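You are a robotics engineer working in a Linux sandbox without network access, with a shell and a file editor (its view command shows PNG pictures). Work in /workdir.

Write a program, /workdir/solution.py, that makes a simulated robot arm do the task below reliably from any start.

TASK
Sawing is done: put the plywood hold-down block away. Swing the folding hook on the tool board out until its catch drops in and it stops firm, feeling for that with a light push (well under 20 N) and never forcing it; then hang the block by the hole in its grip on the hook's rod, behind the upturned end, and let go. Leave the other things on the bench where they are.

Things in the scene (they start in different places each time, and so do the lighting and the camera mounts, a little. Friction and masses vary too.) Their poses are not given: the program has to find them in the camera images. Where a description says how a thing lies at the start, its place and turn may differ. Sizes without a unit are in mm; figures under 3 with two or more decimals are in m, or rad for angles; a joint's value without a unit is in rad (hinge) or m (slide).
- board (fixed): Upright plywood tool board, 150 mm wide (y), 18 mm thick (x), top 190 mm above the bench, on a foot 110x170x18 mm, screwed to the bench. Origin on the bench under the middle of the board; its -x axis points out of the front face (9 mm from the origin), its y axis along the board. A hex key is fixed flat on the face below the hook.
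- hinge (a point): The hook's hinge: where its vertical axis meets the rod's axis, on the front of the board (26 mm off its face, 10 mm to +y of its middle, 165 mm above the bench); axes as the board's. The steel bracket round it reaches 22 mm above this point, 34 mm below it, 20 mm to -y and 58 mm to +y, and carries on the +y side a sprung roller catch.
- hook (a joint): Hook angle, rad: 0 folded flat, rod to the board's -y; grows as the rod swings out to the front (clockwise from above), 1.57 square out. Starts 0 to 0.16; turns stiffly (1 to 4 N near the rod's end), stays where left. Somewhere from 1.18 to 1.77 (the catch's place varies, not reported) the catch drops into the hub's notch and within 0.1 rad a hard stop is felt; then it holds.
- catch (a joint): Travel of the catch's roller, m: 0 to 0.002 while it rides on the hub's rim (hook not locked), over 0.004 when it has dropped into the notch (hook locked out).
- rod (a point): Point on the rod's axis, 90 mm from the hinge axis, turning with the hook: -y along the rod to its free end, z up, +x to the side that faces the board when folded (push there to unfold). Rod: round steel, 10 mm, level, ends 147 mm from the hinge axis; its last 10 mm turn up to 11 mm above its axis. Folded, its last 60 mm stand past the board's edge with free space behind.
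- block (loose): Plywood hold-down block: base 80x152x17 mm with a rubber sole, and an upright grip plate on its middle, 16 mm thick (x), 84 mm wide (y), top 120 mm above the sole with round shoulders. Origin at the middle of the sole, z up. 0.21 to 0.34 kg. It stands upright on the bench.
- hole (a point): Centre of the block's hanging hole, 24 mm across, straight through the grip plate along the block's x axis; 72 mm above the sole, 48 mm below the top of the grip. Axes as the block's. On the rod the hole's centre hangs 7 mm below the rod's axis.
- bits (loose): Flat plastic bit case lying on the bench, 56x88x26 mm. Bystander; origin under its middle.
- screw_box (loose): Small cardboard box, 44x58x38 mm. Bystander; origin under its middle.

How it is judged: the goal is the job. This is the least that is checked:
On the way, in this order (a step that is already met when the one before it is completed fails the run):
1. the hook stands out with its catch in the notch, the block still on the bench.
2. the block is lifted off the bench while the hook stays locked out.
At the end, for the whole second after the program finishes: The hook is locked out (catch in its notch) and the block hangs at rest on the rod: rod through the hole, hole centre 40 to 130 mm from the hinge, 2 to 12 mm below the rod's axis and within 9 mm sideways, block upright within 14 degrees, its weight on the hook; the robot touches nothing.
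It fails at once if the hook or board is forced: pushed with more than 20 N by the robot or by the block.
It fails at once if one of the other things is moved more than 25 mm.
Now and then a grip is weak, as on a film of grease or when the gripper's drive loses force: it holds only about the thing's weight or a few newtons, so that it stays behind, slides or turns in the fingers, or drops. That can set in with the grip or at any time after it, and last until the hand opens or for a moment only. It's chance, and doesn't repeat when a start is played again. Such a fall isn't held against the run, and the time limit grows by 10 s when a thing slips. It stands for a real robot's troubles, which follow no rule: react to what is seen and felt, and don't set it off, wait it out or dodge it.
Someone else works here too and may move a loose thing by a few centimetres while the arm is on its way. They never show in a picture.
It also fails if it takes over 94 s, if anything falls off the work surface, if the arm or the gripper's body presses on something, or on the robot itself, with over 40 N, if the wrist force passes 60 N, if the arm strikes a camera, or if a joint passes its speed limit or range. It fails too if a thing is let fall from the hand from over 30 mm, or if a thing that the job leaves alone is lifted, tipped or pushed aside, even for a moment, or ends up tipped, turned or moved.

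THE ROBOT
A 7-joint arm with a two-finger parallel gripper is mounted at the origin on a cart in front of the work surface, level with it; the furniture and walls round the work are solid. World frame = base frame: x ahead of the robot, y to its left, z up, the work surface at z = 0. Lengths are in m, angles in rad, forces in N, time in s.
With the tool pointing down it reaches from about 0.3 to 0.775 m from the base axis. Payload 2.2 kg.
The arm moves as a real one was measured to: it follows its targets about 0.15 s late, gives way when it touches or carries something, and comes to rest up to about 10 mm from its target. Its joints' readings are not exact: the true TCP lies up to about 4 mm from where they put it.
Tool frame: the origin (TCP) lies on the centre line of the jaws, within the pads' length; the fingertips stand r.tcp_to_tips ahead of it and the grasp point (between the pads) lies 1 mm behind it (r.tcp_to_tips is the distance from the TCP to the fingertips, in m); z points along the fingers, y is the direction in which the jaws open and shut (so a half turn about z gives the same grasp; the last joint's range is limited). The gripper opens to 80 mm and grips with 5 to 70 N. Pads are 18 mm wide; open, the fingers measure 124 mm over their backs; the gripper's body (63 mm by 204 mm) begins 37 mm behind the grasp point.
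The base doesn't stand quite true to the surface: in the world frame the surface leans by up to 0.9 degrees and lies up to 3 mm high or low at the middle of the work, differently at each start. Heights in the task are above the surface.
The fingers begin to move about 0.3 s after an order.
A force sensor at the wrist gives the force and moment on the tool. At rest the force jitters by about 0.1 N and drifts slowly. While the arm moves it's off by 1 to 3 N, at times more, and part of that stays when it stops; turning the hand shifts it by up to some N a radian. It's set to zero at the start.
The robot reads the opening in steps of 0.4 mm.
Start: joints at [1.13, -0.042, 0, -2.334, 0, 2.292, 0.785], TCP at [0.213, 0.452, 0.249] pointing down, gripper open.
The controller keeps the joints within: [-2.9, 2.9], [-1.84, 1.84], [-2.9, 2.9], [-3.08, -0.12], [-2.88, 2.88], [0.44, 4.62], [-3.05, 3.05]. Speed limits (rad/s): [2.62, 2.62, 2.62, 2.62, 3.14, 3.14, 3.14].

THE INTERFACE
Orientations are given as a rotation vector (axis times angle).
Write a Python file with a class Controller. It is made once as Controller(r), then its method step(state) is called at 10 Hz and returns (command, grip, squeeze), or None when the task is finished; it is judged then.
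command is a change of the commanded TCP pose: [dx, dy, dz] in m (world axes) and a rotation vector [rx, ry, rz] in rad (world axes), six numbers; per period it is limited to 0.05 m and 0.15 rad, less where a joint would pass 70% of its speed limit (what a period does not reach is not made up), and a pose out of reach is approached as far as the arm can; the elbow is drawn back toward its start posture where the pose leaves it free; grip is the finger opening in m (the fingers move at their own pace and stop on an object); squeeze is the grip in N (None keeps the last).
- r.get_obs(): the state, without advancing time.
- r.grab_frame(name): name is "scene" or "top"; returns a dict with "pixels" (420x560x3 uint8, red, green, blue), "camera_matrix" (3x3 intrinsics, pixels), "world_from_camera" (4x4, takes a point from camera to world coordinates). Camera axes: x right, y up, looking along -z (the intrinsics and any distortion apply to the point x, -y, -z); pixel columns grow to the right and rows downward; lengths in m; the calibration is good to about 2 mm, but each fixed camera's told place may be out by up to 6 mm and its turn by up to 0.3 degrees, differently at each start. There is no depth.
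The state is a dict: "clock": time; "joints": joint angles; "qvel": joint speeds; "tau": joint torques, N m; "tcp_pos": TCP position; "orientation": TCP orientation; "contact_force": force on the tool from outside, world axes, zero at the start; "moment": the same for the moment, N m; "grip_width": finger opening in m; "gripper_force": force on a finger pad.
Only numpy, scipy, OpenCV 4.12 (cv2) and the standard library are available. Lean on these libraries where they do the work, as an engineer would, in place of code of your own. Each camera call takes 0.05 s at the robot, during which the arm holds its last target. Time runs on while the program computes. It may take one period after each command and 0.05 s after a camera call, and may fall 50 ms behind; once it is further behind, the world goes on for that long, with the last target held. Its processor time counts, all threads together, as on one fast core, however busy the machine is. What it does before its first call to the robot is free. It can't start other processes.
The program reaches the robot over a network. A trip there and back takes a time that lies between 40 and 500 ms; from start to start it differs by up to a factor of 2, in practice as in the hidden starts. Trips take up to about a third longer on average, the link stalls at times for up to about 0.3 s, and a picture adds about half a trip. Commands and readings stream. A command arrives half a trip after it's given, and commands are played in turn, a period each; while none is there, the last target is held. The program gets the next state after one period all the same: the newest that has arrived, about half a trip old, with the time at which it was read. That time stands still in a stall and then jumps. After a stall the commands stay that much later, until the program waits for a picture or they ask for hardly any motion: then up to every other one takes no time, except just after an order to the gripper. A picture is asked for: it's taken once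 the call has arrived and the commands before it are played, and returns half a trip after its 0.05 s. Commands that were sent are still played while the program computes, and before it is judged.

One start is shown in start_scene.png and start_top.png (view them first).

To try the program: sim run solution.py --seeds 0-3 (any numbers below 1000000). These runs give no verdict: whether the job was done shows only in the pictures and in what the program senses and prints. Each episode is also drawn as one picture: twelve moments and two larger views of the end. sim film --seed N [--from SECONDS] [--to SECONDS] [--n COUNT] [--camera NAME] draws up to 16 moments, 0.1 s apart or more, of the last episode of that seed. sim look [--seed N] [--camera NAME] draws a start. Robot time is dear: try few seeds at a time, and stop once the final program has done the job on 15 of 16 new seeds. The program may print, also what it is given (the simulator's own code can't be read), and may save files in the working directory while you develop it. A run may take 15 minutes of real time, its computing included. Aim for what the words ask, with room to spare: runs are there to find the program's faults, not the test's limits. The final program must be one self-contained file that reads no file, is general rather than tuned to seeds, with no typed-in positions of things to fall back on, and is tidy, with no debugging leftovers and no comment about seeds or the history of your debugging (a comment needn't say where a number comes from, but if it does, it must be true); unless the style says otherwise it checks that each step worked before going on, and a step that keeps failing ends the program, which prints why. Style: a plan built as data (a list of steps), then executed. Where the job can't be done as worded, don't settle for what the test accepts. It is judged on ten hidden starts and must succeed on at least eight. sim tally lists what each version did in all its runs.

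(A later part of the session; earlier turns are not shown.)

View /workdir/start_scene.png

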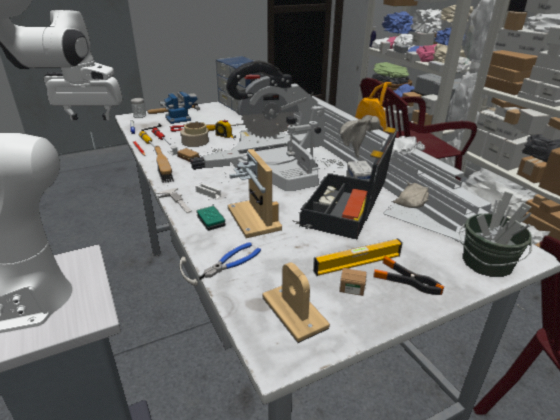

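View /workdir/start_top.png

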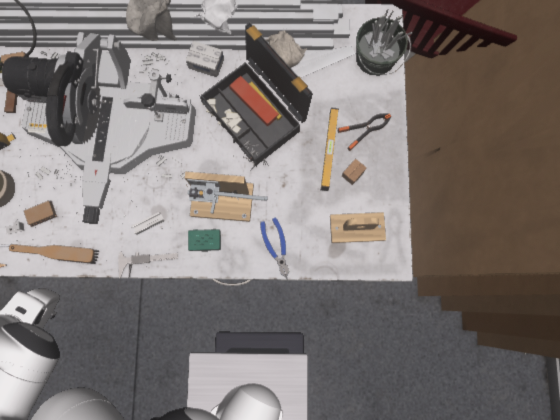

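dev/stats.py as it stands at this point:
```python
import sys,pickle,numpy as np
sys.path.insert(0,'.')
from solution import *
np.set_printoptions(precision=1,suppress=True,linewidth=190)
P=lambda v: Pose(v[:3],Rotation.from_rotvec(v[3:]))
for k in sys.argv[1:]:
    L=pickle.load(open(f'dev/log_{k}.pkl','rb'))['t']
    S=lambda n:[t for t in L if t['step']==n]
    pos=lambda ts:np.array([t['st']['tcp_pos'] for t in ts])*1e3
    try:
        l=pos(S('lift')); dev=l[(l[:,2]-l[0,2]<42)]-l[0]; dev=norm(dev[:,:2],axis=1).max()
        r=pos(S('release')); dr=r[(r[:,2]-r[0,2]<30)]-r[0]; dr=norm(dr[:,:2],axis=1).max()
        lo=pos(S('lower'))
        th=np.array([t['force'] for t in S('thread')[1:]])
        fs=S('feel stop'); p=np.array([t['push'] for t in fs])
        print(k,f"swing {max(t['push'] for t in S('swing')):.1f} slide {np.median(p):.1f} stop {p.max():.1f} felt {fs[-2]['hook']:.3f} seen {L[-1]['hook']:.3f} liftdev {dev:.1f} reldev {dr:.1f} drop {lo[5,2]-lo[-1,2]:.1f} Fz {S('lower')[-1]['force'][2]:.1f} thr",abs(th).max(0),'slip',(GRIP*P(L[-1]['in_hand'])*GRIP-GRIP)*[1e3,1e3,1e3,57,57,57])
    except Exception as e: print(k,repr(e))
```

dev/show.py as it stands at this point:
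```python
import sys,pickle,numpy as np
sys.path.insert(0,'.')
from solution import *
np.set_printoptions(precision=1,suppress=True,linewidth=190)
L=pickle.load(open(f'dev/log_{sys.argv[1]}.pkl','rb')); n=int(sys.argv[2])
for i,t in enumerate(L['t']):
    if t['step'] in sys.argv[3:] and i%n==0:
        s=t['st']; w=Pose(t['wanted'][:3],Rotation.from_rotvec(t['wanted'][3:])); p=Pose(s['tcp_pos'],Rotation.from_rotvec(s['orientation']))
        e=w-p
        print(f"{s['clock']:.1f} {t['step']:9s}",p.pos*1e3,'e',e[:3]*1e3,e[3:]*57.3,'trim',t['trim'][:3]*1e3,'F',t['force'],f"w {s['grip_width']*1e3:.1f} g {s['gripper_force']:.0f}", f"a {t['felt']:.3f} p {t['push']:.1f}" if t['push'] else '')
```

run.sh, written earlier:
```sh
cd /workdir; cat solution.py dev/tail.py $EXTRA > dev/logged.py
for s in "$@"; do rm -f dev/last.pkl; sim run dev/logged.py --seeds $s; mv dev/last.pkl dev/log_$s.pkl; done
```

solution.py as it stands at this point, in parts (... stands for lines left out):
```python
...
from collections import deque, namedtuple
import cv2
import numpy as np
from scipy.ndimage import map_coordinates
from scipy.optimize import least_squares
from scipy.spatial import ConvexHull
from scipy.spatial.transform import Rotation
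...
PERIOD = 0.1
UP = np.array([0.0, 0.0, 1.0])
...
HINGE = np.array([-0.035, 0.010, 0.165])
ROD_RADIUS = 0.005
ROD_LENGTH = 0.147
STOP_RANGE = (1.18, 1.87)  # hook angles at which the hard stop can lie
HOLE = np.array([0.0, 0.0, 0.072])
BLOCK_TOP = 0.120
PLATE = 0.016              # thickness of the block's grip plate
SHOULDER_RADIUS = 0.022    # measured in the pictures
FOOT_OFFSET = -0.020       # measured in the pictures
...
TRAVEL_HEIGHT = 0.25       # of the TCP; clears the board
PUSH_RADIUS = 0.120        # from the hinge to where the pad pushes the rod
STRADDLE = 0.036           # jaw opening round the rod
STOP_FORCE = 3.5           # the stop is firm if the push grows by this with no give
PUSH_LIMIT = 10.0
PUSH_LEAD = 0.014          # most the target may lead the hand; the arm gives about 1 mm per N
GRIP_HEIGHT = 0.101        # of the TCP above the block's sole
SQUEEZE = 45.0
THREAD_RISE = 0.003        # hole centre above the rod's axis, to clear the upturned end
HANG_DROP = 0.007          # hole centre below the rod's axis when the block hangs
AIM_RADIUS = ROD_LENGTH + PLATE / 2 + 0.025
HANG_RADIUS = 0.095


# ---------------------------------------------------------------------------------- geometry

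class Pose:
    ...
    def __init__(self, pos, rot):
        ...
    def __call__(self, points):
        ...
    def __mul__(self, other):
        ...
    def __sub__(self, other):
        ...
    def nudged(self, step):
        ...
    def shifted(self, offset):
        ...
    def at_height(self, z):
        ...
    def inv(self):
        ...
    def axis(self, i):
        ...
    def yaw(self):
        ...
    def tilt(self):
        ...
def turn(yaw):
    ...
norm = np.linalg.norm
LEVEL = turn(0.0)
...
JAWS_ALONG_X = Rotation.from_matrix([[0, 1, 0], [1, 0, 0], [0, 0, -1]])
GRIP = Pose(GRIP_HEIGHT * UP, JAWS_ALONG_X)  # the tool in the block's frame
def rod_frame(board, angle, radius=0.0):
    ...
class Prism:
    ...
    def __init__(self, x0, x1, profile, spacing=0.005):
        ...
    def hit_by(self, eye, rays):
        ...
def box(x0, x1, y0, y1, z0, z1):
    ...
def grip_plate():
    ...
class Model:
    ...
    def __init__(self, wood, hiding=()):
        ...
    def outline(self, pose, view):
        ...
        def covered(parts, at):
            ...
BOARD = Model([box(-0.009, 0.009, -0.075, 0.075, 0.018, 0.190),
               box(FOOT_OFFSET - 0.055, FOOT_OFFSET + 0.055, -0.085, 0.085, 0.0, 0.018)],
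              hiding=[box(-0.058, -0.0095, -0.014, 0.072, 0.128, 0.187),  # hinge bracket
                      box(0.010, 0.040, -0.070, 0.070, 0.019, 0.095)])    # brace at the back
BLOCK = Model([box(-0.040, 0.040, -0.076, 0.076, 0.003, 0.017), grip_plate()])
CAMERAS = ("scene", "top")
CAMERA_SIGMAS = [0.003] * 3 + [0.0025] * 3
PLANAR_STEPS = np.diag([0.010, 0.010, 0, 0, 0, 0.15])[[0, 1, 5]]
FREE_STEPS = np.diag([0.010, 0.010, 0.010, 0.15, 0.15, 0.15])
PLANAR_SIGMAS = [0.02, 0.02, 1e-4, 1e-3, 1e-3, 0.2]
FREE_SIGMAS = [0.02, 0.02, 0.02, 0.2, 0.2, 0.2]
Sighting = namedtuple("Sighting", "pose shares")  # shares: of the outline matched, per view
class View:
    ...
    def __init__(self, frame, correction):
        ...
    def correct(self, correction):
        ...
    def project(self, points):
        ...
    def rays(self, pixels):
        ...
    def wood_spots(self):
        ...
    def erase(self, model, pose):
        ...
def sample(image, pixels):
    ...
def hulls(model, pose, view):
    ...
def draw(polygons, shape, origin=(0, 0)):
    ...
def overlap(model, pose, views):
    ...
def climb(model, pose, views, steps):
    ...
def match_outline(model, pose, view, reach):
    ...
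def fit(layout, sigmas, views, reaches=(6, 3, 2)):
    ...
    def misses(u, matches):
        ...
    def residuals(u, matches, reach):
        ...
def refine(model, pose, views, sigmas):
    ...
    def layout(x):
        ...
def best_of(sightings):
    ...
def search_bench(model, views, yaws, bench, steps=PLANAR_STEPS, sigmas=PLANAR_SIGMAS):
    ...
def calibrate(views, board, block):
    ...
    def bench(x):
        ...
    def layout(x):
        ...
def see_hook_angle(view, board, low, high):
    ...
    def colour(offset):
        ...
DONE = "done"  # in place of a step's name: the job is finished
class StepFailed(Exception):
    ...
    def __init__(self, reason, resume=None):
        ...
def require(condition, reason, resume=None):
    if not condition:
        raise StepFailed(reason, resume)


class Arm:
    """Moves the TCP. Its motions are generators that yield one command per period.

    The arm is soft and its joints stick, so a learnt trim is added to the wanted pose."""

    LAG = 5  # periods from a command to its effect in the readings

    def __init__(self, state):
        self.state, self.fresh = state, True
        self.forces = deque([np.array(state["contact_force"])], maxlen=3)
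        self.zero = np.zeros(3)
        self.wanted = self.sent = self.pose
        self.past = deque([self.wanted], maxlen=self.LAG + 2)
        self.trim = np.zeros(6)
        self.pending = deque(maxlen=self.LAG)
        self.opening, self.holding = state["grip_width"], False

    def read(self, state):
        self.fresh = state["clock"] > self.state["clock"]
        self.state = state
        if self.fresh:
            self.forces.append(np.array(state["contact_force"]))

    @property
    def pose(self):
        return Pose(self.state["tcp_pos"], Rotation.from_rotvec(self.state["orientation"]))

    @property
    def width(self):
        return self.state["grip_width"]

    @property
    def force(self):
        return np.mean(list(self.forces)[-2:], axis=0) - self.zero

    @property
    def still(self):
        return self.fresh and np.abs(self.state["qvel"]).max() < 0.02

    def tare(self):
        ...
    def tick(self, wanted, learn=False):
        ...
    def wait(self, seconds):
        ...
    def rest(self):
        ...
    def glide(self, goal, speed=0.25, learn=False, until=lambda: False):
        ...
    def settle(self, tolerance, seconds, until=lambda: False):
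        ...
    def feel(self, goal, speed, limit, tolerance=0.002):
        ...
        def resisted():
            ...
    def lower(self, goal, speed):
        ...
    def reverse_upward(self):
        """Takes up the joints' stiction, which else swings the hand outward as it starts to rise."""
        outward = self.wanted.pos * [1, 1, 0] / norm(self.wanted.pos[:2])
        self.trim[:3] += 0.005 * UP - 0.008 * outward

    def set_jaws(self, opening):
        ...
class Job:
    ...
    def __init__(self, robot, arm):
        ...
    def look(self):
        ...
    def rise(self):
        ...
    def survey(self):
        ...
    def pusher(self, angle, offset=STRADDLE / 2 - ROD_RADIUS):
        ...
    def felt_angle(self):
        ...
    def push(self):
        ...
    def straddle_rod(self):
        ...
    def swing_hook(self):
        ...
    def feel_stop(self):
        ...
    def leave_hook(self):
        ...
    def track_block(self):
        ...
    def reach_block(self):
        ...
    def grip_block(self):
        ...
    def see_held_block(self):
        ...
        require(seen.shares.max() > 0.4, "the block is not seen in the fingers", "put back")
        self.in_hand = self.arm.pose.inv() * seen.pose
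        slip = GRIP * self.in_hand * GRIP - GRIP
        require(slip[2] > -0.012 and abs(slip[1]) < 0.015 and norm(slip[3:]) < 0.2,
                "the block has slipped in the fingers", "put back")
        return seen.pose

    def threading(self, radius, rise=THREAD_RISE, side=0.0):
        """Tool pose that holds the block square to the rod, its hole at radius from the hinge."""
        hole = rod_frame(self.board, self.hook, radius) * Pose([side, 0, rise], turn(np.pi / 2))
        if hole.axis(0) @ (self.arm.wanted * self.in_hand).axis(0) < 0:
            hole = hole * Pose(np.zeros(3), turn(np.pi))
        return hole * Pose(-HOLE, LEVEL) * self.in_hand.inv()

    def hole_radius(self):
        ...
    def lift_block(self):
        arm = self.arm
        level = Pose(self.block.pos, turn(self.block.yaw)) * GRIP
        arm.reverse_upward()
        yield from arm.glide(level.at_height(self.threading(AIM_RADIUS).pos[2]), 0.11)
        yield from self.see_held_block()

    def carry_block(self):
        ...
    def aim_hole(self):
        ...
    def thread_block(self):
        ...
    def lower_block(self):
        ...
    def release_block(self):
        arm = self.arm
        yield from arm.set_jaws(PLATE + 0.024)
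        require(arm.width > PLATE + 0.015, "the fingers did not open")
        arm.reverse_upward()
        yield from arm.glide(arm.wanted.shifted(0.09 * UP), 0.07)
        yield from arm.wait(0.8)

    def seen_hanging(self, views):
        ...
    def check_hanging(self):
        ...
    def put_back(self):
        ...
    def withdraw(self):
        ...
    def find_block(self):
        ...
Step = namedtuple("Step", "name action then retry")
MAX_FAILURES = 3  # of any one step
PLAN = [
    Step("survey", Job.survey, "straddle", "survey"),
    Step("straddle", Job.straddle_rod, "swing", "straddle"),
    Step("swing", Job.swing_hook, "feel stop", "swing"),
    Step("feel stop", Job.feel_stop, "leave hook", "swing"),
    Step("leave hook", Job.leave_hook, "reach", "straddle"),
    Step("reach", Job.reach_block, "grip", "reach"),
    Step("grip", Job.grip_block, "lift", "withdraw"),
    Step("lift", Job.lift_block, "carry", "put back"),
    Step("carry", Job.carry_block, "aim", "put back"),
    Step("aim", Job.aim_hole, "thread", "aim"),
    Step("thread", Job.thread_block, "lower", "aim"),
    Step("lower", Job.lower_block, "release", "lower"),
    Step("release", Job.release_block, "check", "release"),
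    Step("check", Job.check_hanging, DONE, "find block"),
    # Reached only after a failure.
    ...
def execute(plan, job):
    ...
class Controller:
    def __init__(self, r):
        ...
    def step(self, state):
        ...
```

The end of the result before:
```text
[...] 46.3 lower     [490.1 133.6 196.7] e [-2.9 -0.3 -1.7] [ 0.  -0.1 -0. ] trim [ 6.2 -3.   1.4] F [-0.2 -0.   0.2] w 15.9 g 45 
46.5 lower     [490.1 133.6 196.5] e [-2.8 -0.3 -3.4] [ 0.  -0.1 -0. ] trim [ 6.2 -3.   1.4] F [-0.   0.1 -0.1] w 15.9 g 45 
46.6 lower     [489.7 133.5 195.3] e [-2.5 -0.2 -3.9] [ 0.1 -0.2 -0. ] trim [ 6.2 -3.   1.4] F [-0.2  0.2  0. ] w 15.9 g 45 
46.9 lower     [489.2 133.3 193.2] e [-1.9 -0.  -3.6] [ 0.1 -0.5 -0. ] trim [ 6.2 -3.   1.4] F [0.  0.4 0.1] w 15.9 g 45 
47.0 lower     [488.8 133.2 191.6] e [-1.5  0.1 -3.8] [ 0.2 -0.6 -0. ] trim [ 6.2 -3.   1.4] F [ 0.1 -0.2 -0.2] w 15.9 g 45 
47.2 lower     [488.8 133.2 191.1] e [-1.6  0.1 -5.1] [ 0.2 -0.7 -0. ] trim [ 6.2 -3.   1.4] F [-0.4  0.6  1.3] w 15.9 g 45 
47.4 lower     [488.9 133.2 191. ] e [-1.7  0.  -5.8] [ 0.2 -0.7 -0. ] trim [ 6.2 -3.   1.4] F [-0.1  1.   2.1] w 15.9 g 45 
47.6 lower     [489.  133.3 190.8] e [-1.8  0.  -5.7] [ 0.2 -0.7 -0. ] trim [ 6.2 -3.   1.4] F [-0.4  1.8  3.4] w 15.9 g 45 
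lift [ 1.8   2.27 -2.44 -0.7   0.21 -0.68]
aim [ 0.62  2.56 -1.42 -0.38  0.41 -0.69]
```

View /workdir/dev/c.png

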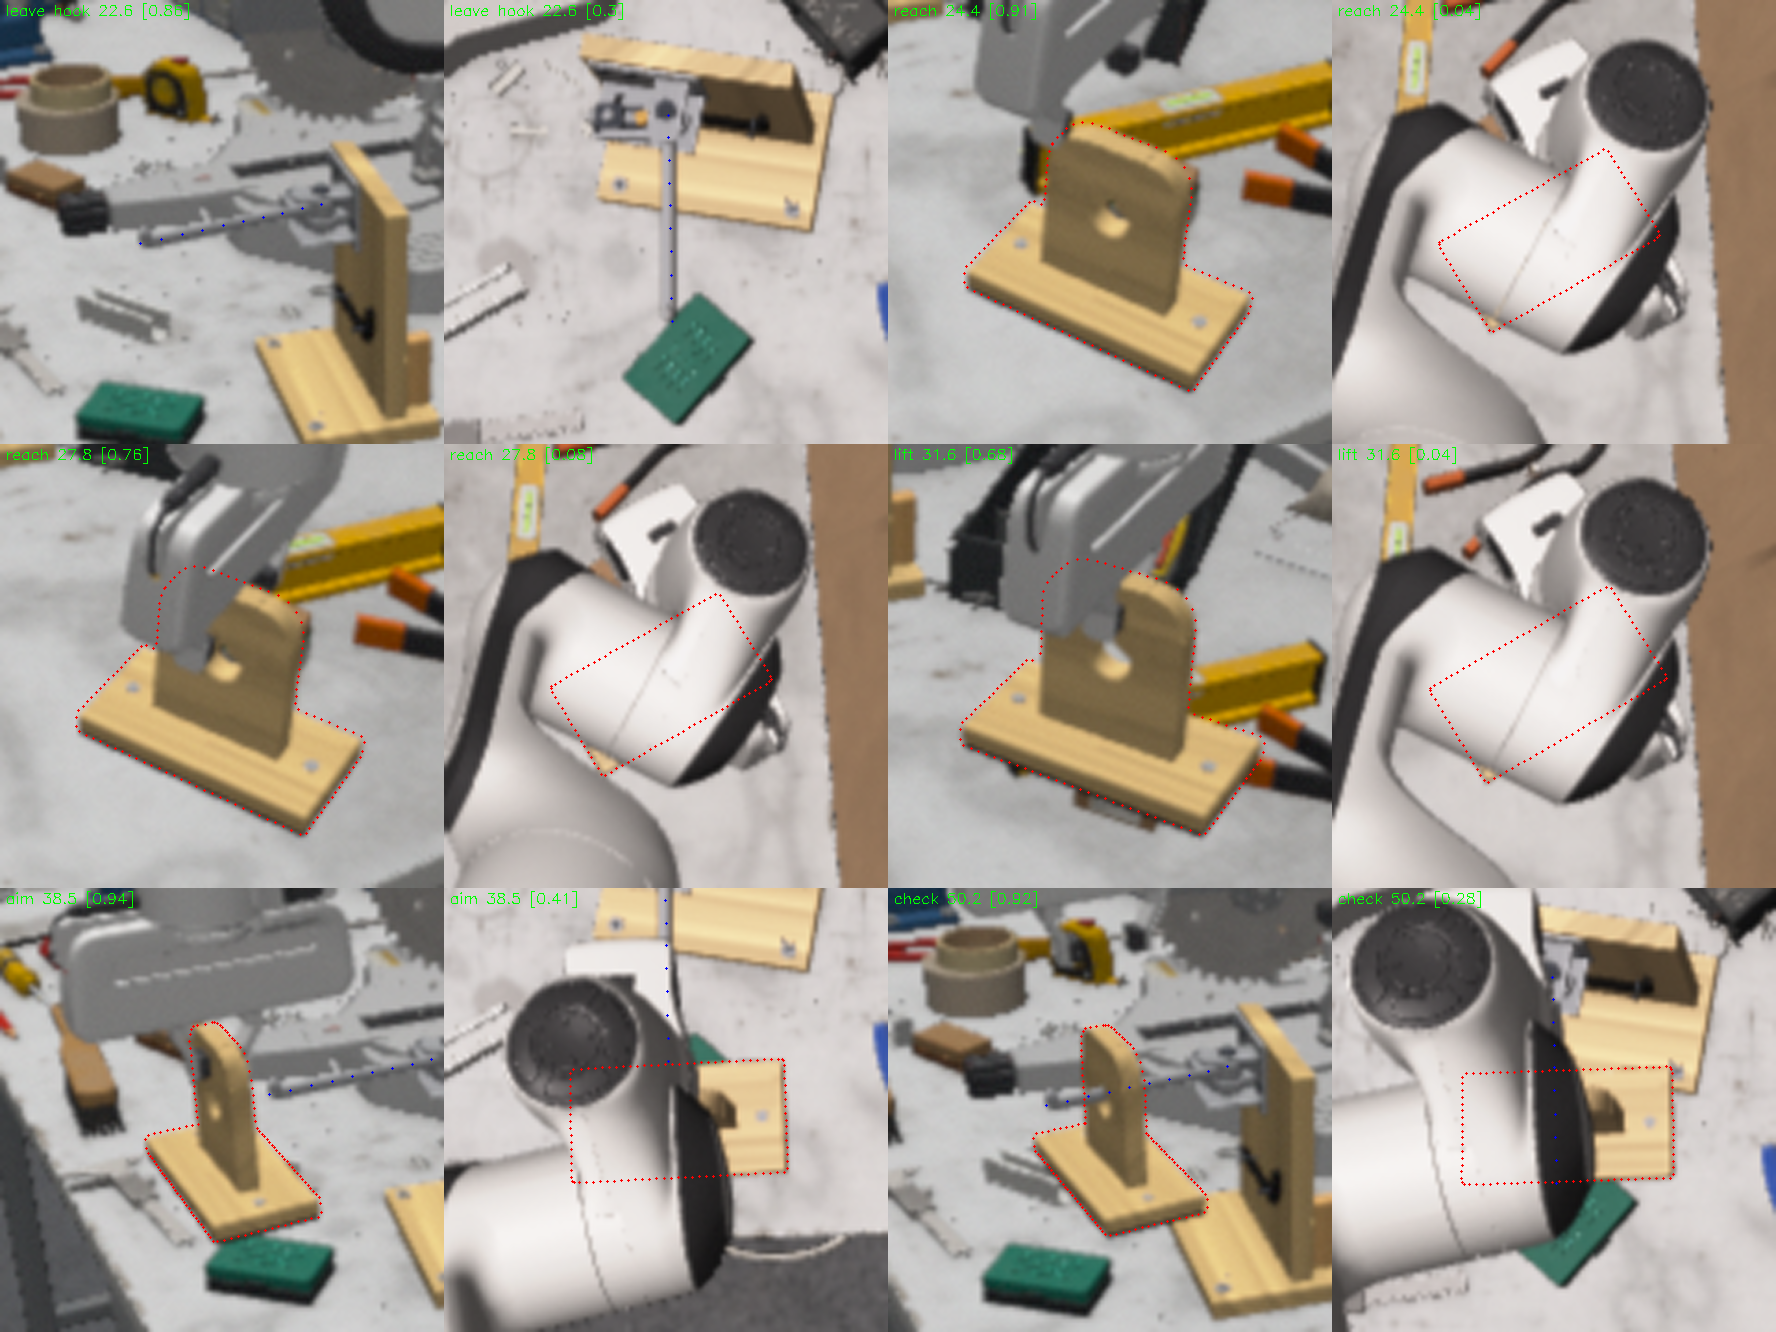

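```bash
cd /workdir; python3 - <<'E'
s=open('solution.py').read()
def rep(a,b):
    global s
    assert s.count(a)==1,(s.count(a),a)
    s=s.replace(a,b)
rep("""HANG_DROP = 0.007 ""","""SIGHT_BIAS = 0.002         # the pictures put the rod this much too low, as measured by touch
HANG_DROP = 0.007 """)
rep("""    def threading(self, radius, rise=THREAD_RISE, side=0.0):""","""    def threading(self, radius, side=0.0):""")
rep("""        hole = rod_frame(self.board, self.hook, radius) * Pose([side, 0, rise], turn(np.pi / 2))
""","""        hole = (rod_frame(self.board, self.hook, radius)
                * Pose([side, 0, THREAD_RISE + SIGHT_BIAS], turn(np.pi / 2)))
""")
rep("""        outward = self.wanted.pos * [1, 1, 0] / norm(self.wanted.pos[:2])
        self.trim[:3] += 0.005 * UP - 0.008 * outward
""","""        self.trim[:3] += 0.005 * UP - 0.008 * self.outward
""")
rep("""    @property
    def still(""","""    @property
    def outward(self):
        return self.wanted.pos * [1, 1, 0] / norm(self.wanted.pos[:2])

    @property
    def still(""")
rep("""        arm.reverse_upward()
        yield from arm.glide(level.at""","""        level = level.shifted(-0.012 * arm.outward)  # the loaded arm drifts outward as it rises
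        arm.reverse_upward()
        yield from arm.glide(level.at""")
open('solution.py','w').write(s)
E
bash dev/run.sh 5 6 7 8 9 10 | grep -v '^1 run\|drawn'; python3 dev/stats.py 5 6 7 8 9 10
```

```text
seed 5: ran (47.78 s, 0.23 s of it while the program computed)
  peaks (forces smoothed over 0.04 s; joint_speed as a share of its limit): {'wrist_N': 11.04, 'joint_speed': 0.39}
  printed:
    The block hangs 94 mm from the hinge, hole 5.5 mm below the rod's axis and -1.3 mm aside, tilted 0.5 degrees; hook at 1.30 rad.
    survey@0.0 straddle@0.6 swing@5.8 feel stop@10.7 leave hook@16.9 reach@20.4 grip@24.8 lift@26.1 carry@28.5 aim@31.8 thread@36.8 lower@40.6 release@43.0 check@46.0
seed 6: ran (51.48 s, 0.26 s of it while the program computed)
  peaks (forces smoothed over 0.04 s; joint_speed as a share of its limit): {'wrist_N': 12.23, 'joint_speed': 0.47}
  printed:
    The block hangs 94 mm from the hinge, hole 5.1 mm below the rod's axis and -0.9 mm aside, tilted 0.4 degrees; hook at 1.44 rad.
    survey@0.0 straddle@0.5 swing@6.0 feel stop@11.0 leave hook@18.7 reach@22.4 grip@27.5 lift@28.9 carry@31.4 aim@34.9 thread@40.3 lower@44.1 release@46.5 check@49.5
seed 7: ran (49.63 s, 0.17 s of it while the program computed)
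  peaks (forces smoothed over 0.04 s; joint_speed as a share of its limit): {'wrist_N': 12.49, 'joint_speed': 0.44}
  printed:
    The block hangs 94 mm from the hinge, hole 5.7 mm below the rod's axis and -0.7 mm aside, tilted 0.6 degrees; hook at 1.31 rad.
    survey@0.0 straddle@0.4 swing@5.7 feel stop@10.7 leave hook@17.5 reach@21.4 grip@26.0 lift@27.3 carry@29.7 aim@33.2 thread@38.3 lower@42.0 release@44.7 check@47.7
seed 8: ran (54.18 s, 0.27 s of it while the program computed)
  peaks (forces smoothed over 0.04 s; joint_speed as a share of its limit): {'wrist_N': 11.17, 'joint_speed': 0.44}; upsets: ['block was moved 16 mm at 25.1 s']
  printed:
    The block hangs 94 mm from the hinge, hole 5.8 mm below the rod's axis and -2.1 mm aside, tilted 0.5 degrees; hook at 1.54 rad.
    survey@0.0 straddle@0.6 swing@6.2 feel stop@11.4 leave hook@20.1 reach@24.1 grip@29.9 lift@31.3 carry@33.7 aim@37.4 thread@42.6 lower@46.5 release@49.2 check@52.2
seed 9: ran (50.07 s, 0.29 s of it while the program computed)
  peaks (forces smoothed over 0.04 s; joint_speed as a share of its limit): {'wrist_N': 11.53, 'joint_speed': 0.36}; upsets: ['block was moved 22 mm at 21.8 s']
  printed:
    The block hangs 93 mm from the hinge, hole 5.2 mm below the rod's axis and -1.6 mm aside, tilted 0.8 degrees; hook at 1.29 rad.
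    survey@0.0 straddle@0.5 swing@6.3 feel stop@11.5 leave hook@17.4 reach@20.9 grip@27.4 lift@28.8 carry@31.2 aim@33.5 thread@38.6 lower@42.4 release@45.0 check@48.0
seed 10: ran (52.82 s, 0.26 s of it while the program computed)
  peaks (forces smoothed over 0.04 s; joint_speed as a share of its limit): {'wrist_N': 13.4, 'joint_speed': 0.44}
  printed:
    The block hangs 95 mm from the hinge, hole 4.5 mm below the rod's axis and -0.7 mm aside, tilted 0.7 degrees; hook at 1.59 rad.
    survey@0.0 straddle@0.5 swing@6.0 feel stop@11.0 leave hook@20.0 reach@23.9 grip@29.0 lift@30.5 carry@33.1 aim@36.4 thread@41.4 lower@45.2 release@47.7 check@50.6
5 swing 3.4 slide 2.4 stop 10.7 felt 1.308 seen 1.302 liftdev 1.9 reldev 1.5 drop 8.5 Fz 4.4 thr [0.6 0.6 0.7] slip [ 0.1  1.  -2.5 -0.8  0.4 -0.6]
6 swing 4.4 slide 2.5 stop 10.8 felt 1.398 seen 1.438 liftdev 1.3 reldev 2.2 drop 8.9 Fz 3.4 thr [0.5 0.4 0.8] slip [-0.9  0.9 -0.1 -0.6  0.5  0.2]
7 swing 3.4 slide 2.6 stop 11.2 felt 1.301 seen 1.314 liftdev 1.9 reldev 2.4 drop 8.5 Fz 5.1 thr [0.6 1.1 0.8] slip [-2.5 -1.2 -2.3  1.7  0.5 -0.5]
8 swing 2.9 slide 2.0 stop 10.0 felt 1.561 seen 1.538 liftdev 1.9 reldev 2.7 drop 9.5 Fz 4.4 thr [0.7 0.9 0.7] slip [ 2.5  0.8 -0.7 -0.9  0.3 -0.7]
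9 swing 3.8 slide 2.2 stop 10.8 felt 1.263 seen 1.294 liftdev 2.7 reldev 1.9 drop 9.3 Fz 4.4 thr [0.6 0.5 0.5] slip [ 2.3  0.5  1.  -1.3  0.1 -0.4]
10 swing 3.1 slide 2.5 stop 10.8 felt 1.560 seen 1.586 liftdev 2.0 reldev 1.9 drop 8.9 Fz 4.2 thr [0.7 0.8 0.6] slip [ 2.3 -0.   0.8 -0.4  0.6 -0.2]
```

```bash
cd /workdir; mk(){ cat > dev/inj.py <<E

_C2=Controller
class Controller(_C2):
    n=0
    def step(s,st):
        out=super().step(st)
        if _cur[0]=='$1' or s.n: s.n+=1
        if out is not None and $2<=s.n<$2+$3: return out[0],$4,out[2]
        return out
E
}; declare -f mk > dev/mk.sh
mk lift 2 8 0.019; EXTRA=dev/inj.py bash dev/run.sh 11
mk carry 18 4 0.024; EXTRA=dev/inj.py bash dev/run.sh 12
mk aim 20 4 0.024; EXTRA=dev/inj.py bash dev/run.sh 13
```

```text
seed 11: ran (60.05 s, 0.2 s of it while the program computed)
  peaks (forces smoothed over 0.04 s; joint_speed as a share of its limit): {'wrist_N': 10.57, 'joint_speed': 0.49}
  printed:
    28.8 s, step 'lift': the block has left the fingers
    The block hangs 94 mm from the hinge, hole 6.5 mm below the rod's axis and -4.0 mm aside, tilted 0.3 degrees; hook at 1.26 rad.
    survey@0.0 straddle@0.3 swing@5.9 feel stop@11.1 leave hook@17.5 reach@21.5 grip@26.0 lift@27.3 withdraw@28.8 find block@30.6 reach@31.5 grip@36.5 lift@37.8 carry@40.1 aim@43.8 thread@49.0 lower@52.7 release@55.2 check@58.1
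seed 11 drawn, picture: /workdir/pics/film_22_11.png
1 run
seed 12: ran (54.55 s, 1.49 s of it while the program computed)
  peaks (forces smoothed over 0.04 s; joint_speed as a share of its limit): {'wrist_N': 11.09, 'joint_speed': 0.43}
  printed:
    36.6 s, step 'carry': the block has left the fingers
    44.6 s, step 'find block': the block is not seen standing on the bench
    49.9 s, step 'find block': the block is not seen standing on the bench
    52.9 s, step 'find block': the block is not seen standing on the bench
    Giving up: step 'find block' keeps failing.
    survey@0.0 straddle@0.6 swing@6.1 feel stop@11.4 leave hook@20.3 reach@24.6 grip@29.8 lift@31.2 carry@33.7 withdraw@36.6 find block@38.5 find block@44.6 find block@49.9
seed 12 drawn, picture: /workdir/pics/film_23_12.png
1 run
seed 13: ran (72.08 s, 0.53 s of it while the program computed)
  peaks (forces smoothed over 0.04 s; joint_speed as a share of its limit): {'wrist_N': 11.34, 'joint_speed': 0.33}; upsets: ['block was moved 32 mm at 19.0 s']
  printed:
    25.2 s, step 'reach': the block was moved
    42.2 s, step 'aim': the block has slipped in the fingers
    42.7 s, step 'put back': the block has left the fingers
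    The block hangs 97 mm from the hinge, hole 5.6 mm below the rod's axis and -1.3 mm aside, tilted 0.6 degrees; hook at 1.25 rad.
    survey@0.0 straddle@0.5 swing@5.8 feel stop@10.7 leave hook@16.2 reach@20.0 reach@25.2 grip@32.0 lift@33.3 carry@35.8 aim@39.3 put back@42.2 withdraw@42.7 find block@44.4 reach@45.4 grip@51.4 lift@52.7 carry@55.0 aim@56.8 thread@60.7 lower@64.4 release@67.1 check@70.1
seed 13 drawn, picture: /workdir/pics/film_24_13.png
1 run
```

```bash
cd /workdir; cat > dev/fr2.py <<'E'
import sys,pickle,numpy as np,cv2
T=[]
for k in sys.argv[1:]:
    L=pickle.load(open(f'dev/log_{k}.pkl','rb'))
    F=[f for f in L['frames'] if f[1]=='find block'][:4]
    for i,s,n,f in F:
        p=f['pixels']; T.append(cv2.resize(p[110:350,140:380],None,fx=1.9,fy=1.9,interpolation=cv2.INTER_CUBIC))
    while len(T)%4: T.append(T[0]*0)
cv2.imwrite('dev/c.png',np.vstack([np.hstack(T[i:i+4]) for i in range(0,len(T),4)])[...,::-1])
E
python3 dev/fr2.py 11 12 13; python3 dev/stats.py 11 13; python3 dev/show.py 13 4 reach | head -30
```

View /workdir/dev/c.png

```text
11 swing 3.1 slide 1.5 stop 10.1 felt 1.287 seen 1.258 liftdev 5.1 reldev 3.0 drop 8.5 Fz 3.1 thr [1.  0.7 0.5] slip [-6.2 -0.2 -0.8  0.2  0.7 -0.3]
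13 swing 3.6 slide 2.0 stop 9.7 felt 1.222 seen 1.246 liftdev 379.8 reldev 2.0 drop 9.4 Fz 4.4 thr [0.4 0.5 0.7] slip [ 4.5  0.  -0.7  0.4  0.6  0.1]
20.0 reach     [ 518.8 -309.3  253. ] e [ 4.5  5.8 -5.3] [ 1.6  1.6 -0.1] trim [-2.6 -7.7  3.1] F [-0.  -0.4  1.3] w 69.9 g 0 
20.3 reach     [ 518.7 -309.1  251.9] e [  4.7   5.5 -36.1] [ 1.4  1.6 -0.2] trim [-2.6 -7.7  3.1] F [-0.3 -0.1  0.2] w 69.9 g 0 
20.8 reach     [ 516.  -307.6  221.6] e [  7.4   3.8 -53.5] [ 0.4 -0.3 -0.2] trim [-2.6 -7.7  3.1] F [ 0.3 -1.1 -0.1] w 69.9 g 0 
21.2 reach     [ 516.4 -308.3  171.1] e [  7.1   4.5 -16.6] [ 0.5 -0.6 -0.3] trim [-2.6 -7.7  3.1] F [ 0.6  0.1 -1.1] w 69.9 g 0 
22.2 reach     [ 517.8 -308.5  159.2] e [ 5.7  4.7 -4.7] [ 0.3 -0.2 -0.3] trim [-0.  -5.5  3.1] F [ 0.2 -0.2 -0.2] w 69.9 g 0 
22.6 reach     [ 520.1 -305.2  158.7] e [ 3.4  1.4 -4.2] [-0.   0.1 -0.5] trim [ 2.9 -3.8 -1.7] F [-0.2 -0.3 -0.1] w 69.9 g 0 
23.0 reach     [ 521.5 -303.5  155.1] e [  1.7  -0.1 -12. ] [-0.2  0.2 -0.7] trim [ 3.6 -5.3 -0.1] F [ 0.1 -0.3 -0.1] w 69.9 g 0 
23.4 reach     [ 521.7 -303.6  145.4] e [  1.    0.2 -20.7] [-0.4  0.2 -0.7] trim [ 4.8 -4.8 -0.8] F [-0.4 -0.9 -0.2] w 69.9 g 0 
23.7 reach     [ 522.9 -302.1  132.6] e [ -0.7  -1.  -26.2] [-0.4  0.2 -0.8] trim [ 4.4 -6.2 -0.4] F [ 0.3 -0.4  0. ] w 69.9 g 0 
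24.2 reach     [ 522.2 -303.9  113. ] e [ -0.1   0.9 -13.5] [-0.2  0.2 -0.5] trim [ 4.9 -5.1 -0.6] F [-0.4 -0.2 -0. ] w 69.9 g 0 
25.2 reach     [ 522.7 -303.3  100.3] e [-0.6  0.3  1.5] [ 0.   0.1 -0.2] trim [ 4.7 -5.4 -0.6] F [-0.2 -0.4 -0.2] w 69.9 g 0 
25.6 reach     [ 524.5 -304.4  102.1] e [-2.4  1.4 31.6] [ 0.2  0.3 -0.2] trim [ 4.7 -5.4 -0.6] F [-0.4 -0.6 -0.6] w 69.9 g 0 
25.9 reach     [ 532.4 -308.7  131.5] e [-10.3   5.7  56.9] [ 1.1  1.9 -0.3] trim [ 4.7 -5.4 -0.6] F [-0.   0.1 -0.1] w 69.9 g 0 
26.4 reach     [ 531.8 -307.9  190.7] e [-9.7  4.9 45.7] [ 1.   2.1 -0.3] trim [ 4.7 -5.4 -0.6] F [-0.1 -0.1  0.3] w 69.9 g 0 
26.8 reach     [ 531.  -307.2  234.6] e [-10.3   1.8  15.4] [ 0.8  2.1 -0.3] trim [ 4.7 -5.4 -0.6] F [-0.1 -0.8 -0.1] w 69.9 g 0 
27.1 reach     [ 529.1 -308.7  245.9] e [-19.1 -15.3   4.1] [ 0.7  1.9 -0.1] trim [ 4.7 -5.4 -0.6] F [-0.4 -0.2  0.5] w 69.9 g 0 
27.5 reach     [ 520.4 -323.   245.9] e [-14.4  -8.1  -2.7] [0.9 1.8 1.2] trim [ 4.7 -5.4 -0.6] F [-0.2 -0.6  0.2] w 69.9 g 0 
27.9 reach     [ 512.9 -334.7  245.8] e [ -6.9   3.6 -43.6] [0.9 1.8 1.3] trim [ 4.7 -5.4 -0.6] F [ 0.  -0.4  0. ] w 69.9 g 0 
28.4 reach     [ 507.2 -330.6  214.8] e [ -1.2  -0.4 -53.5] [-0.1 -0.   1.2] trim [ 4.7 -5.4 -0.6] F [-0.9 -0.2  0.2] w 69.9 g 0 
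29.3 reach     [ 508.8 -331.9  155.6] e [-2.8  0.8 -1.1] [ 0.1 -0.1  1.2] trim [ 4.7 -5.4 -0.6] F [ 0.2 -0.3 -0.2] w 69.9 g 0 
29.7 reach     [ 508.8 -331.8  155.6] e [-2.8  0.8 -1.1] [ 0.1 -0.   1.2] trim [ 2.6 -4.8 -1.1] F [-0.2 -0.3  0.1] w 69.9 g 0 
30.1 reach     [ 507.6 -331.9  154.6] e [ -1.6   1.  -11.5] [-0.  -0.1  0.5] trim [ 1.8 -4.4 -0.8] F [-0.3 -0.   0.1] w 69.9 g 0 
30.5 reach     [ 505.  -330.1  145.8] e [  0.9  -0.8 -21.1] [-0.1 -0.   0.1] trim [ 2.6 -5.  -1.1] F [ 0.2  0.  -0.1] w 69.9 g 0 
30.9 reach     [ 505.2 -330.4  125.1] e [  0.6  -0.4 -18.7] [ 0.  -0.   0.1] trim [ 2.9 -5.3 -0.9] F [-0.2 -0.8 -0.4] w 69.9 g 0 
31.3 reach     [ 505.  -330.3  106.9] e [ 0.9 -0.4 -7.4] [ 0.1 -0.   0.1] trim [ 3.3 -5.3 -1. ] F [ 0.2  0.  -0.4] w 69.9 g 0 
45.8 reach     [453.6  77.9 251.5] e [ -1.3 -20.3  -1.5] [3.2 4.1 2.4] trim [-1.   1.1  5.5] F [ 0.1 -0.8 -0.1] w 40.1 g 0 
46.2 reach     [452.8  51.  251.6] e [  0.4 -24.9  -1.6] [8.  5.4 2.8] trim [-1.   1.1  5.5] F [ 0.5 -1.5 -0.5] w 55.6 g 0 
46.6 reach     [449.8  23.8 255.3] e [  3.5  -0.6 -18.4] [1.5 3.1 2.2] trim [-1.   1.1  5.5] F [ 0.2 -0.9 -0.1] w 69.9 g 0 
47.0 reach     [448.5  23.9 243.7] e [  4.7  -0.7 -50.5] [0.3 1.7 1.6] trim [-1.   1.1  5.5] F [-0.2 -1.7  0.2] w 69.9 g 0 
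47.4 reach     [447.   24.3 198.6] e [  6.3  -1.1 -27.3] [-0.1  0.3  1.3] trim [-1.   1.1  5.5] F [ 0.3 -0.7 -0.1] w 69.9 g 0
```

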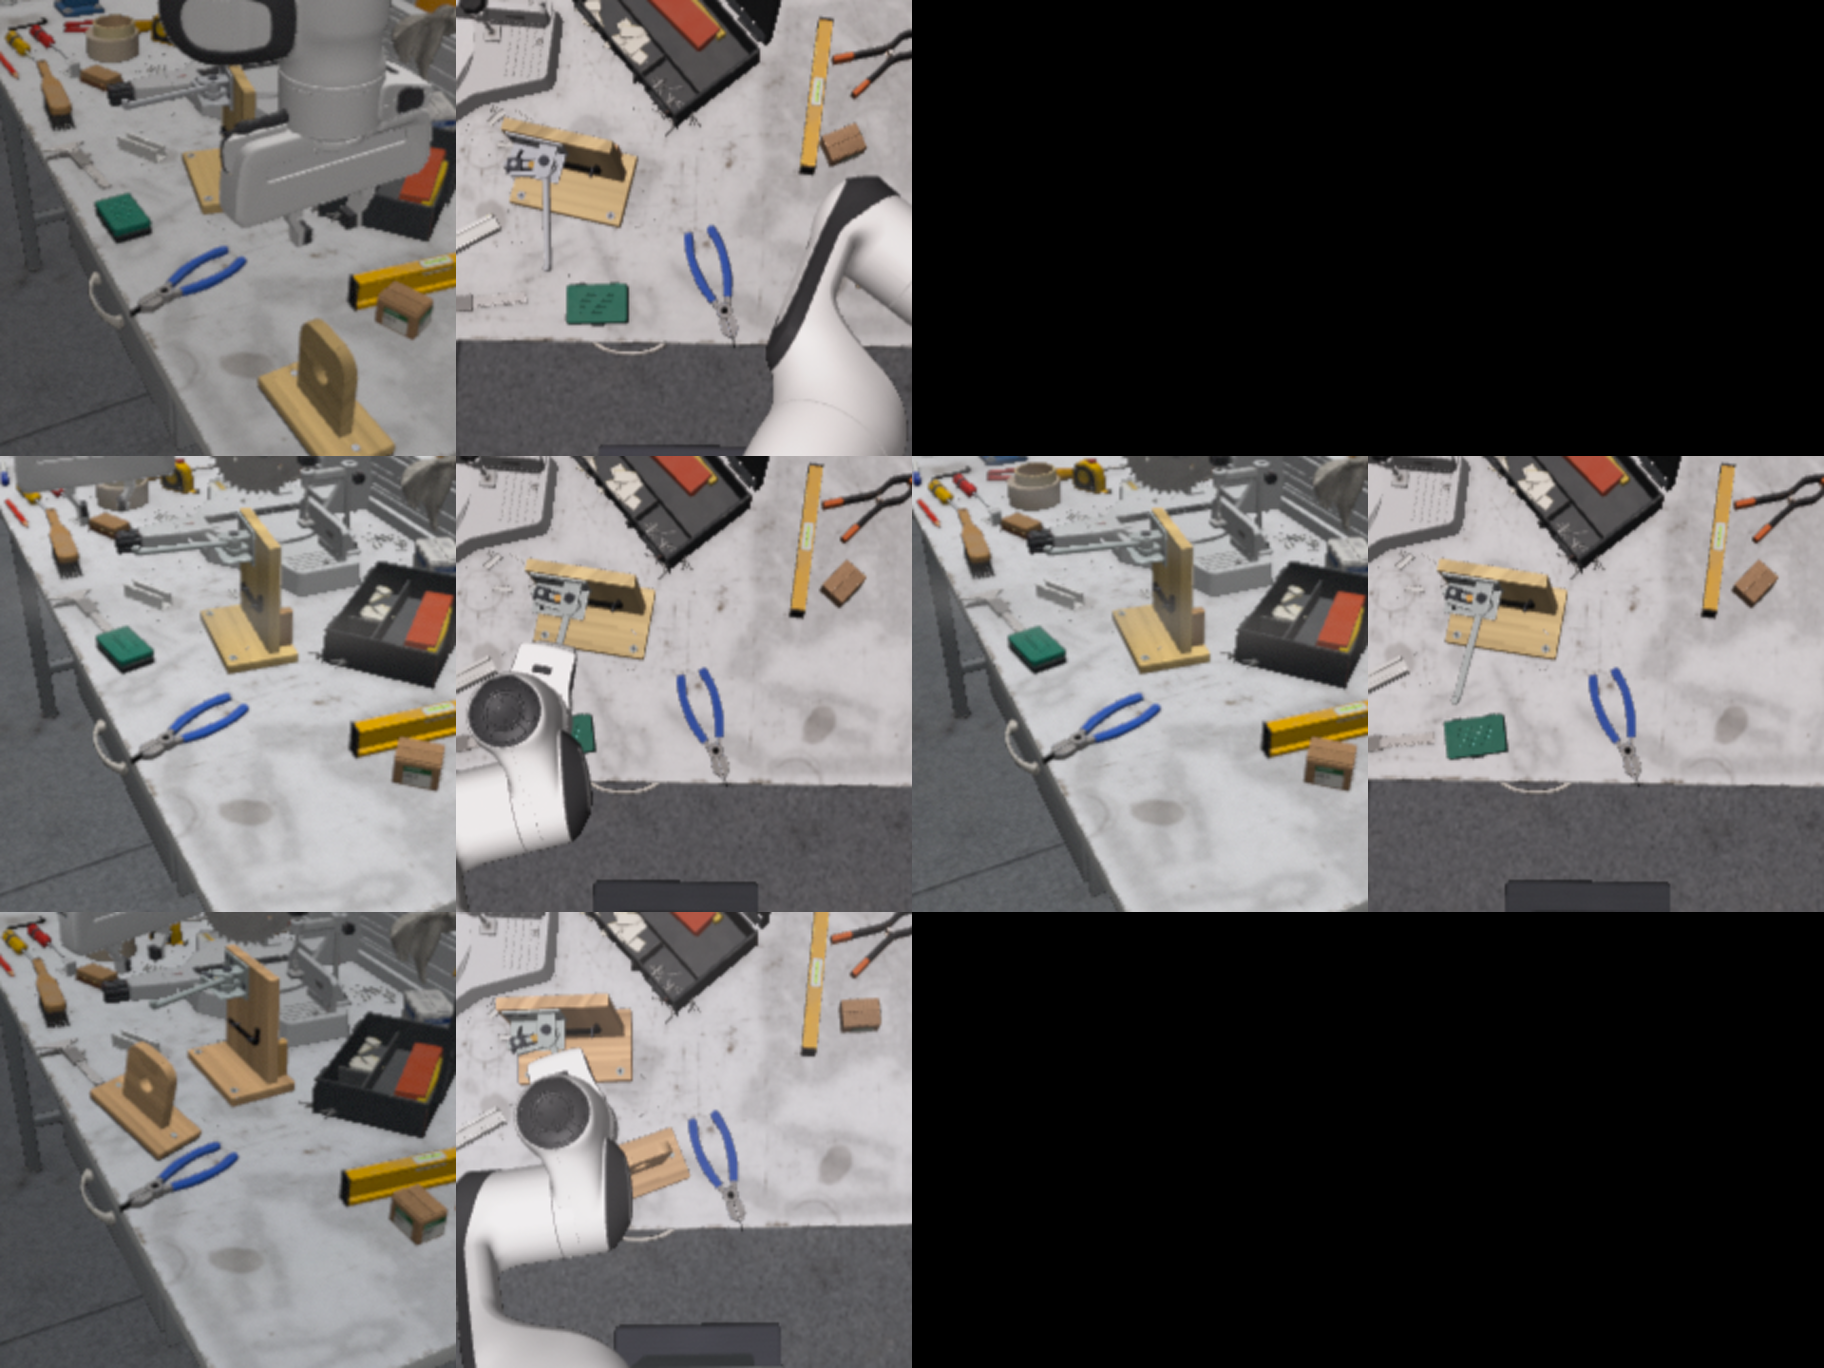

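```bash
cd /workdir; sim film --seed 12 --from 35.6 --to 37.1 --n 12 --camera scene; python3 dev/show.py 12 2 carry; python3 dev/ov.py 13 >/dev/null; cat > dev/t4.py <<'E'
import sys,pickle,time; sys.path.insert(0,'.')
from solution import *
np.set_printoptions(precision=2,suppress=True,linewidth=170)
P=lambda v: Pose(v[:3],Rotation.from_rotvec(v[3:]))
L=pickle.load(open('dev/log_13.pkl','rb'))
F=L['frames']
for a,b in zip(F[2:12:2],F[3:12:2]):
    views=[View(f[3],c) for f,c in zip((a,b),L['corr'])]
    blk=P(L['t'][a[0]-1]['block']); 
    for g in (blk,climb(BLOCK,blk,views,PLANAR_STEPS)):
        s=refine(BLOCK,g,views,PLANAR_SIGMAS); print(a[1],g.pos*1e3,s.pose.pos*1e3,round(s.pose.yaw,2),s.shares,overlap(BLOCK,s.pose,views[:1]),overlap(BLOCK,s.pose,views[1:]))
E
python3 dev/t4.py; sim tally | tail -8
```

```text
picture: /workdir/pics/part_0_12.png
33.7 carry     [ 433.1 -276.   192.5] e [-3.6  2.8  2.9] [-0.5  2.  -0.5] trim [-1.7 -0.4  3.6] F [ 0.  -0.3 -2.6] w 15.9 g 45 
33.9 carry     [ 433.1 -276.   192.5] e [-5.4 19.1  3.1] [-0.5  2.  -1.1] trim [-1.7 -0.4  3.6] F [ 0.1 -0.2 -2.6] w 15.9 g 45 
34.1 carry     [ 433.2 -272.9  191.7] e [-8.7 45.3  4.2] [-0.5  1.8 -2.3] trim [-1.7 -0.4  3.6] F [ 0.3 -0.6 -2.8] w 15.9 g 45 
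34.3 carry     [ 432.  -256.   190.5] e [-11.7  67.5   5.7] [-0.8  1.3 -3.3] trim [-1.7 -0.4  3.6] F [ 1.1 -1.1 -2.2] w 15.9 g 45 
34.5 carry     [ 428.9 -222.9  191. ] e [-12.9  73.6   5.6] [-1.1  0.7 -3.9] trim [-1.7 -0.4  3.6] F [ 0.1 -1.  -1.8] w 15.9 g 45 
34.7 carry     [ 424.1 -183.9  192.1] e [-12.3  73.7   4.8] [-1.2 -0.  -4.4] trim [-1.7 -0.4  3.6] F [ 0.5  0.  -2.3] w 15.9 g 45 
34.9 carry     [ 417.4 -146.2  193.4] e [-9.9 75.1  3.9] [-0.9 -0.7 -4.6] trim [-1.7 -0.4  3.6] F [ 0.5 -0.5 -2. ] w 15.9 g 45 
35.1 carry     [ 413.2 -116.8  194. ] e [-9.9 84.8  3.7] [-0.4 -1.  -5.1] trim [-1.7 -0.4  3.6] F [-0.3  0.3 -2.3] w 15.9 g 45 
35.3 carry     [408.8 -76.4 194.2] e [-9.7 83.6  3.8] [-0.2 -1.1 -5.2] trim [-1.7 -0.4  3.6] F [-0.9 -0.9 -3.6] w 15.9 g 45 
35.5 carry     [404.  -35.1 195. ] e [-9.1 81.4  3.4] [-0.  -1.1 -5.2] trim [-1.7 -0.4  3.6] F [ 0.5  0.2 -2.7] w 15.9 g 45 
35.7 carry     [398.8   6.5 195.9] e [-7.2 69.1  2.7] [ 0.1 -1.  -4.8] trim [-1.7 -0.4  3.6] F [ 0.3  0.1 -2.2] w 15.9 g 45 
35.9 carry     [394.4  43.8 196.7] e [-4.5 48.1  2.1] [ 0.2 -0.8 -4. ] trim [-1.7 -0.4  3.6] F [-0.1  0.3 -1.7] w 17.0 g 0 
36.1 carry     [391.4  72.6 199.3] e [-1.4 24.2 -0.5] [ 0.4 -0.3 -3. ] trim [-1.7 -0.4  3.6] F [-0.3  0.7 -0.6] w 23.8 g 0 
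36.3 carry     [388.5  89.7 199.9] e [ 3.8 15.1 -1.2] [ 0.4 -0.1 -1.9] trim [-1.7 -0.4  3.6] F [0.5 0.6 0.3] w 23.4 g 0 
36.3 carry     [388.2  91.6 200. ] e [ 8.4 27.7 -1.2] [ 0.4 -0.1 -1.8] trim [-1.7 -0.4  3.6] F [ 0.3  0.6 -0.7] w 20.8 g 0 
leave hook [ 523.   -302.99   -1.5 ] [ 521.74 -302.49   -1.5 ] -0.53 [0.59 0.  ] 0.7067111605487579 0.0
leave hook [ 523.   -302.99   -1.5 ] [ 521.74 -302.49   -1.5 ] -0.53 [0.59 0.  ] 0.7067111605487579 0.0
reach [ 523.   -302.99   -1.5 ] [ 521.76 -302.47   -1.5 ] -0.53 [0.59 0.  ] 0.7009276437847867 0.0
reach [ 523.   -302.99   -1.5 ] [ 521.76 -302.47   -1.5 ] -0.53 [0.59 0.  ] 0.7009276437847867 0.0
reach [ 521.76 -302.47   -1.5 ] [ 521.72 -302.51   -1.5 ] -0.53 [0.6 0. ] 0.707760861492759 0.0
reach [ 503.76 -330.47   -1.5 ] [ 505.44 -330.23   -1.5 ] -0.53 [0.99 0.26] 0.8853575482406356 0.1468994581577363
reach [ 505.44 -330.23   -1.5 ] [ 505.42 -330.25   -1.5 ] -0.53 [0.99 0.  ] 0.8908745247148289 0.0
reach [ 505.44 -330.23   -1.5 ] [ 505.42 -330.25   -1.5 ] -0.53 [0.99 0.  ] 0.8908745247148289 0.0
reach [ 505.42 -330.25   -1.5 ] [ 505.36 -330.25   -1.51] -0.53 [0.93 0.05] 0.8853405155829165 0.00481637567730283
reach [ 505.42 -330.25   -1.5 ] [ 505.36 -330.25   -1.51] -0.53 [0.93 0.05] 0.8853405155829165 0.00481637567730283
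version 2, dev/grab.py: 8 runs, on seeds 2-9; peak wrist force 3 N, highest fall 0 mm, largest shift of a thing to be left alone 0 mm
version 3, dev/logged.py: 1 runs, on seeds 0; peak wrist force 11 N, highest fall 0 mm, largest shift of a thing to be left alone 0 mm
version 4, dev/logged.py: 4 runs, on seeds 1-4; peak wrist force 12 N, highest fall 0 mm, largest shift of a thing to be left alone 0 mm
version 5, dev/logged.py: 6 runs, on seeds 5-10; peak wrist force 13 N, highest fall 0 mm, largest shift of a thing to be left alone 0 mm
version 6, dev/logged.py: 1 runs, on seeds 11; peak wrist force 11 N, highest fall 0 mm, largest shift of a thing to be left alone 0 mm
version 7, dev/logged.py: 1 runs, on seeds 12; peak wrist force 11 N, highest fall 540 mm, largest shift of a thing to be left alone 8 mm
version 8, dev/logged.py: 1 runs, on seeds 13; peak wrist force 11 N, highest fall 54 mm, largest shift of a thing to be left alone 5 mm
The program as it stands hasn't run.
```

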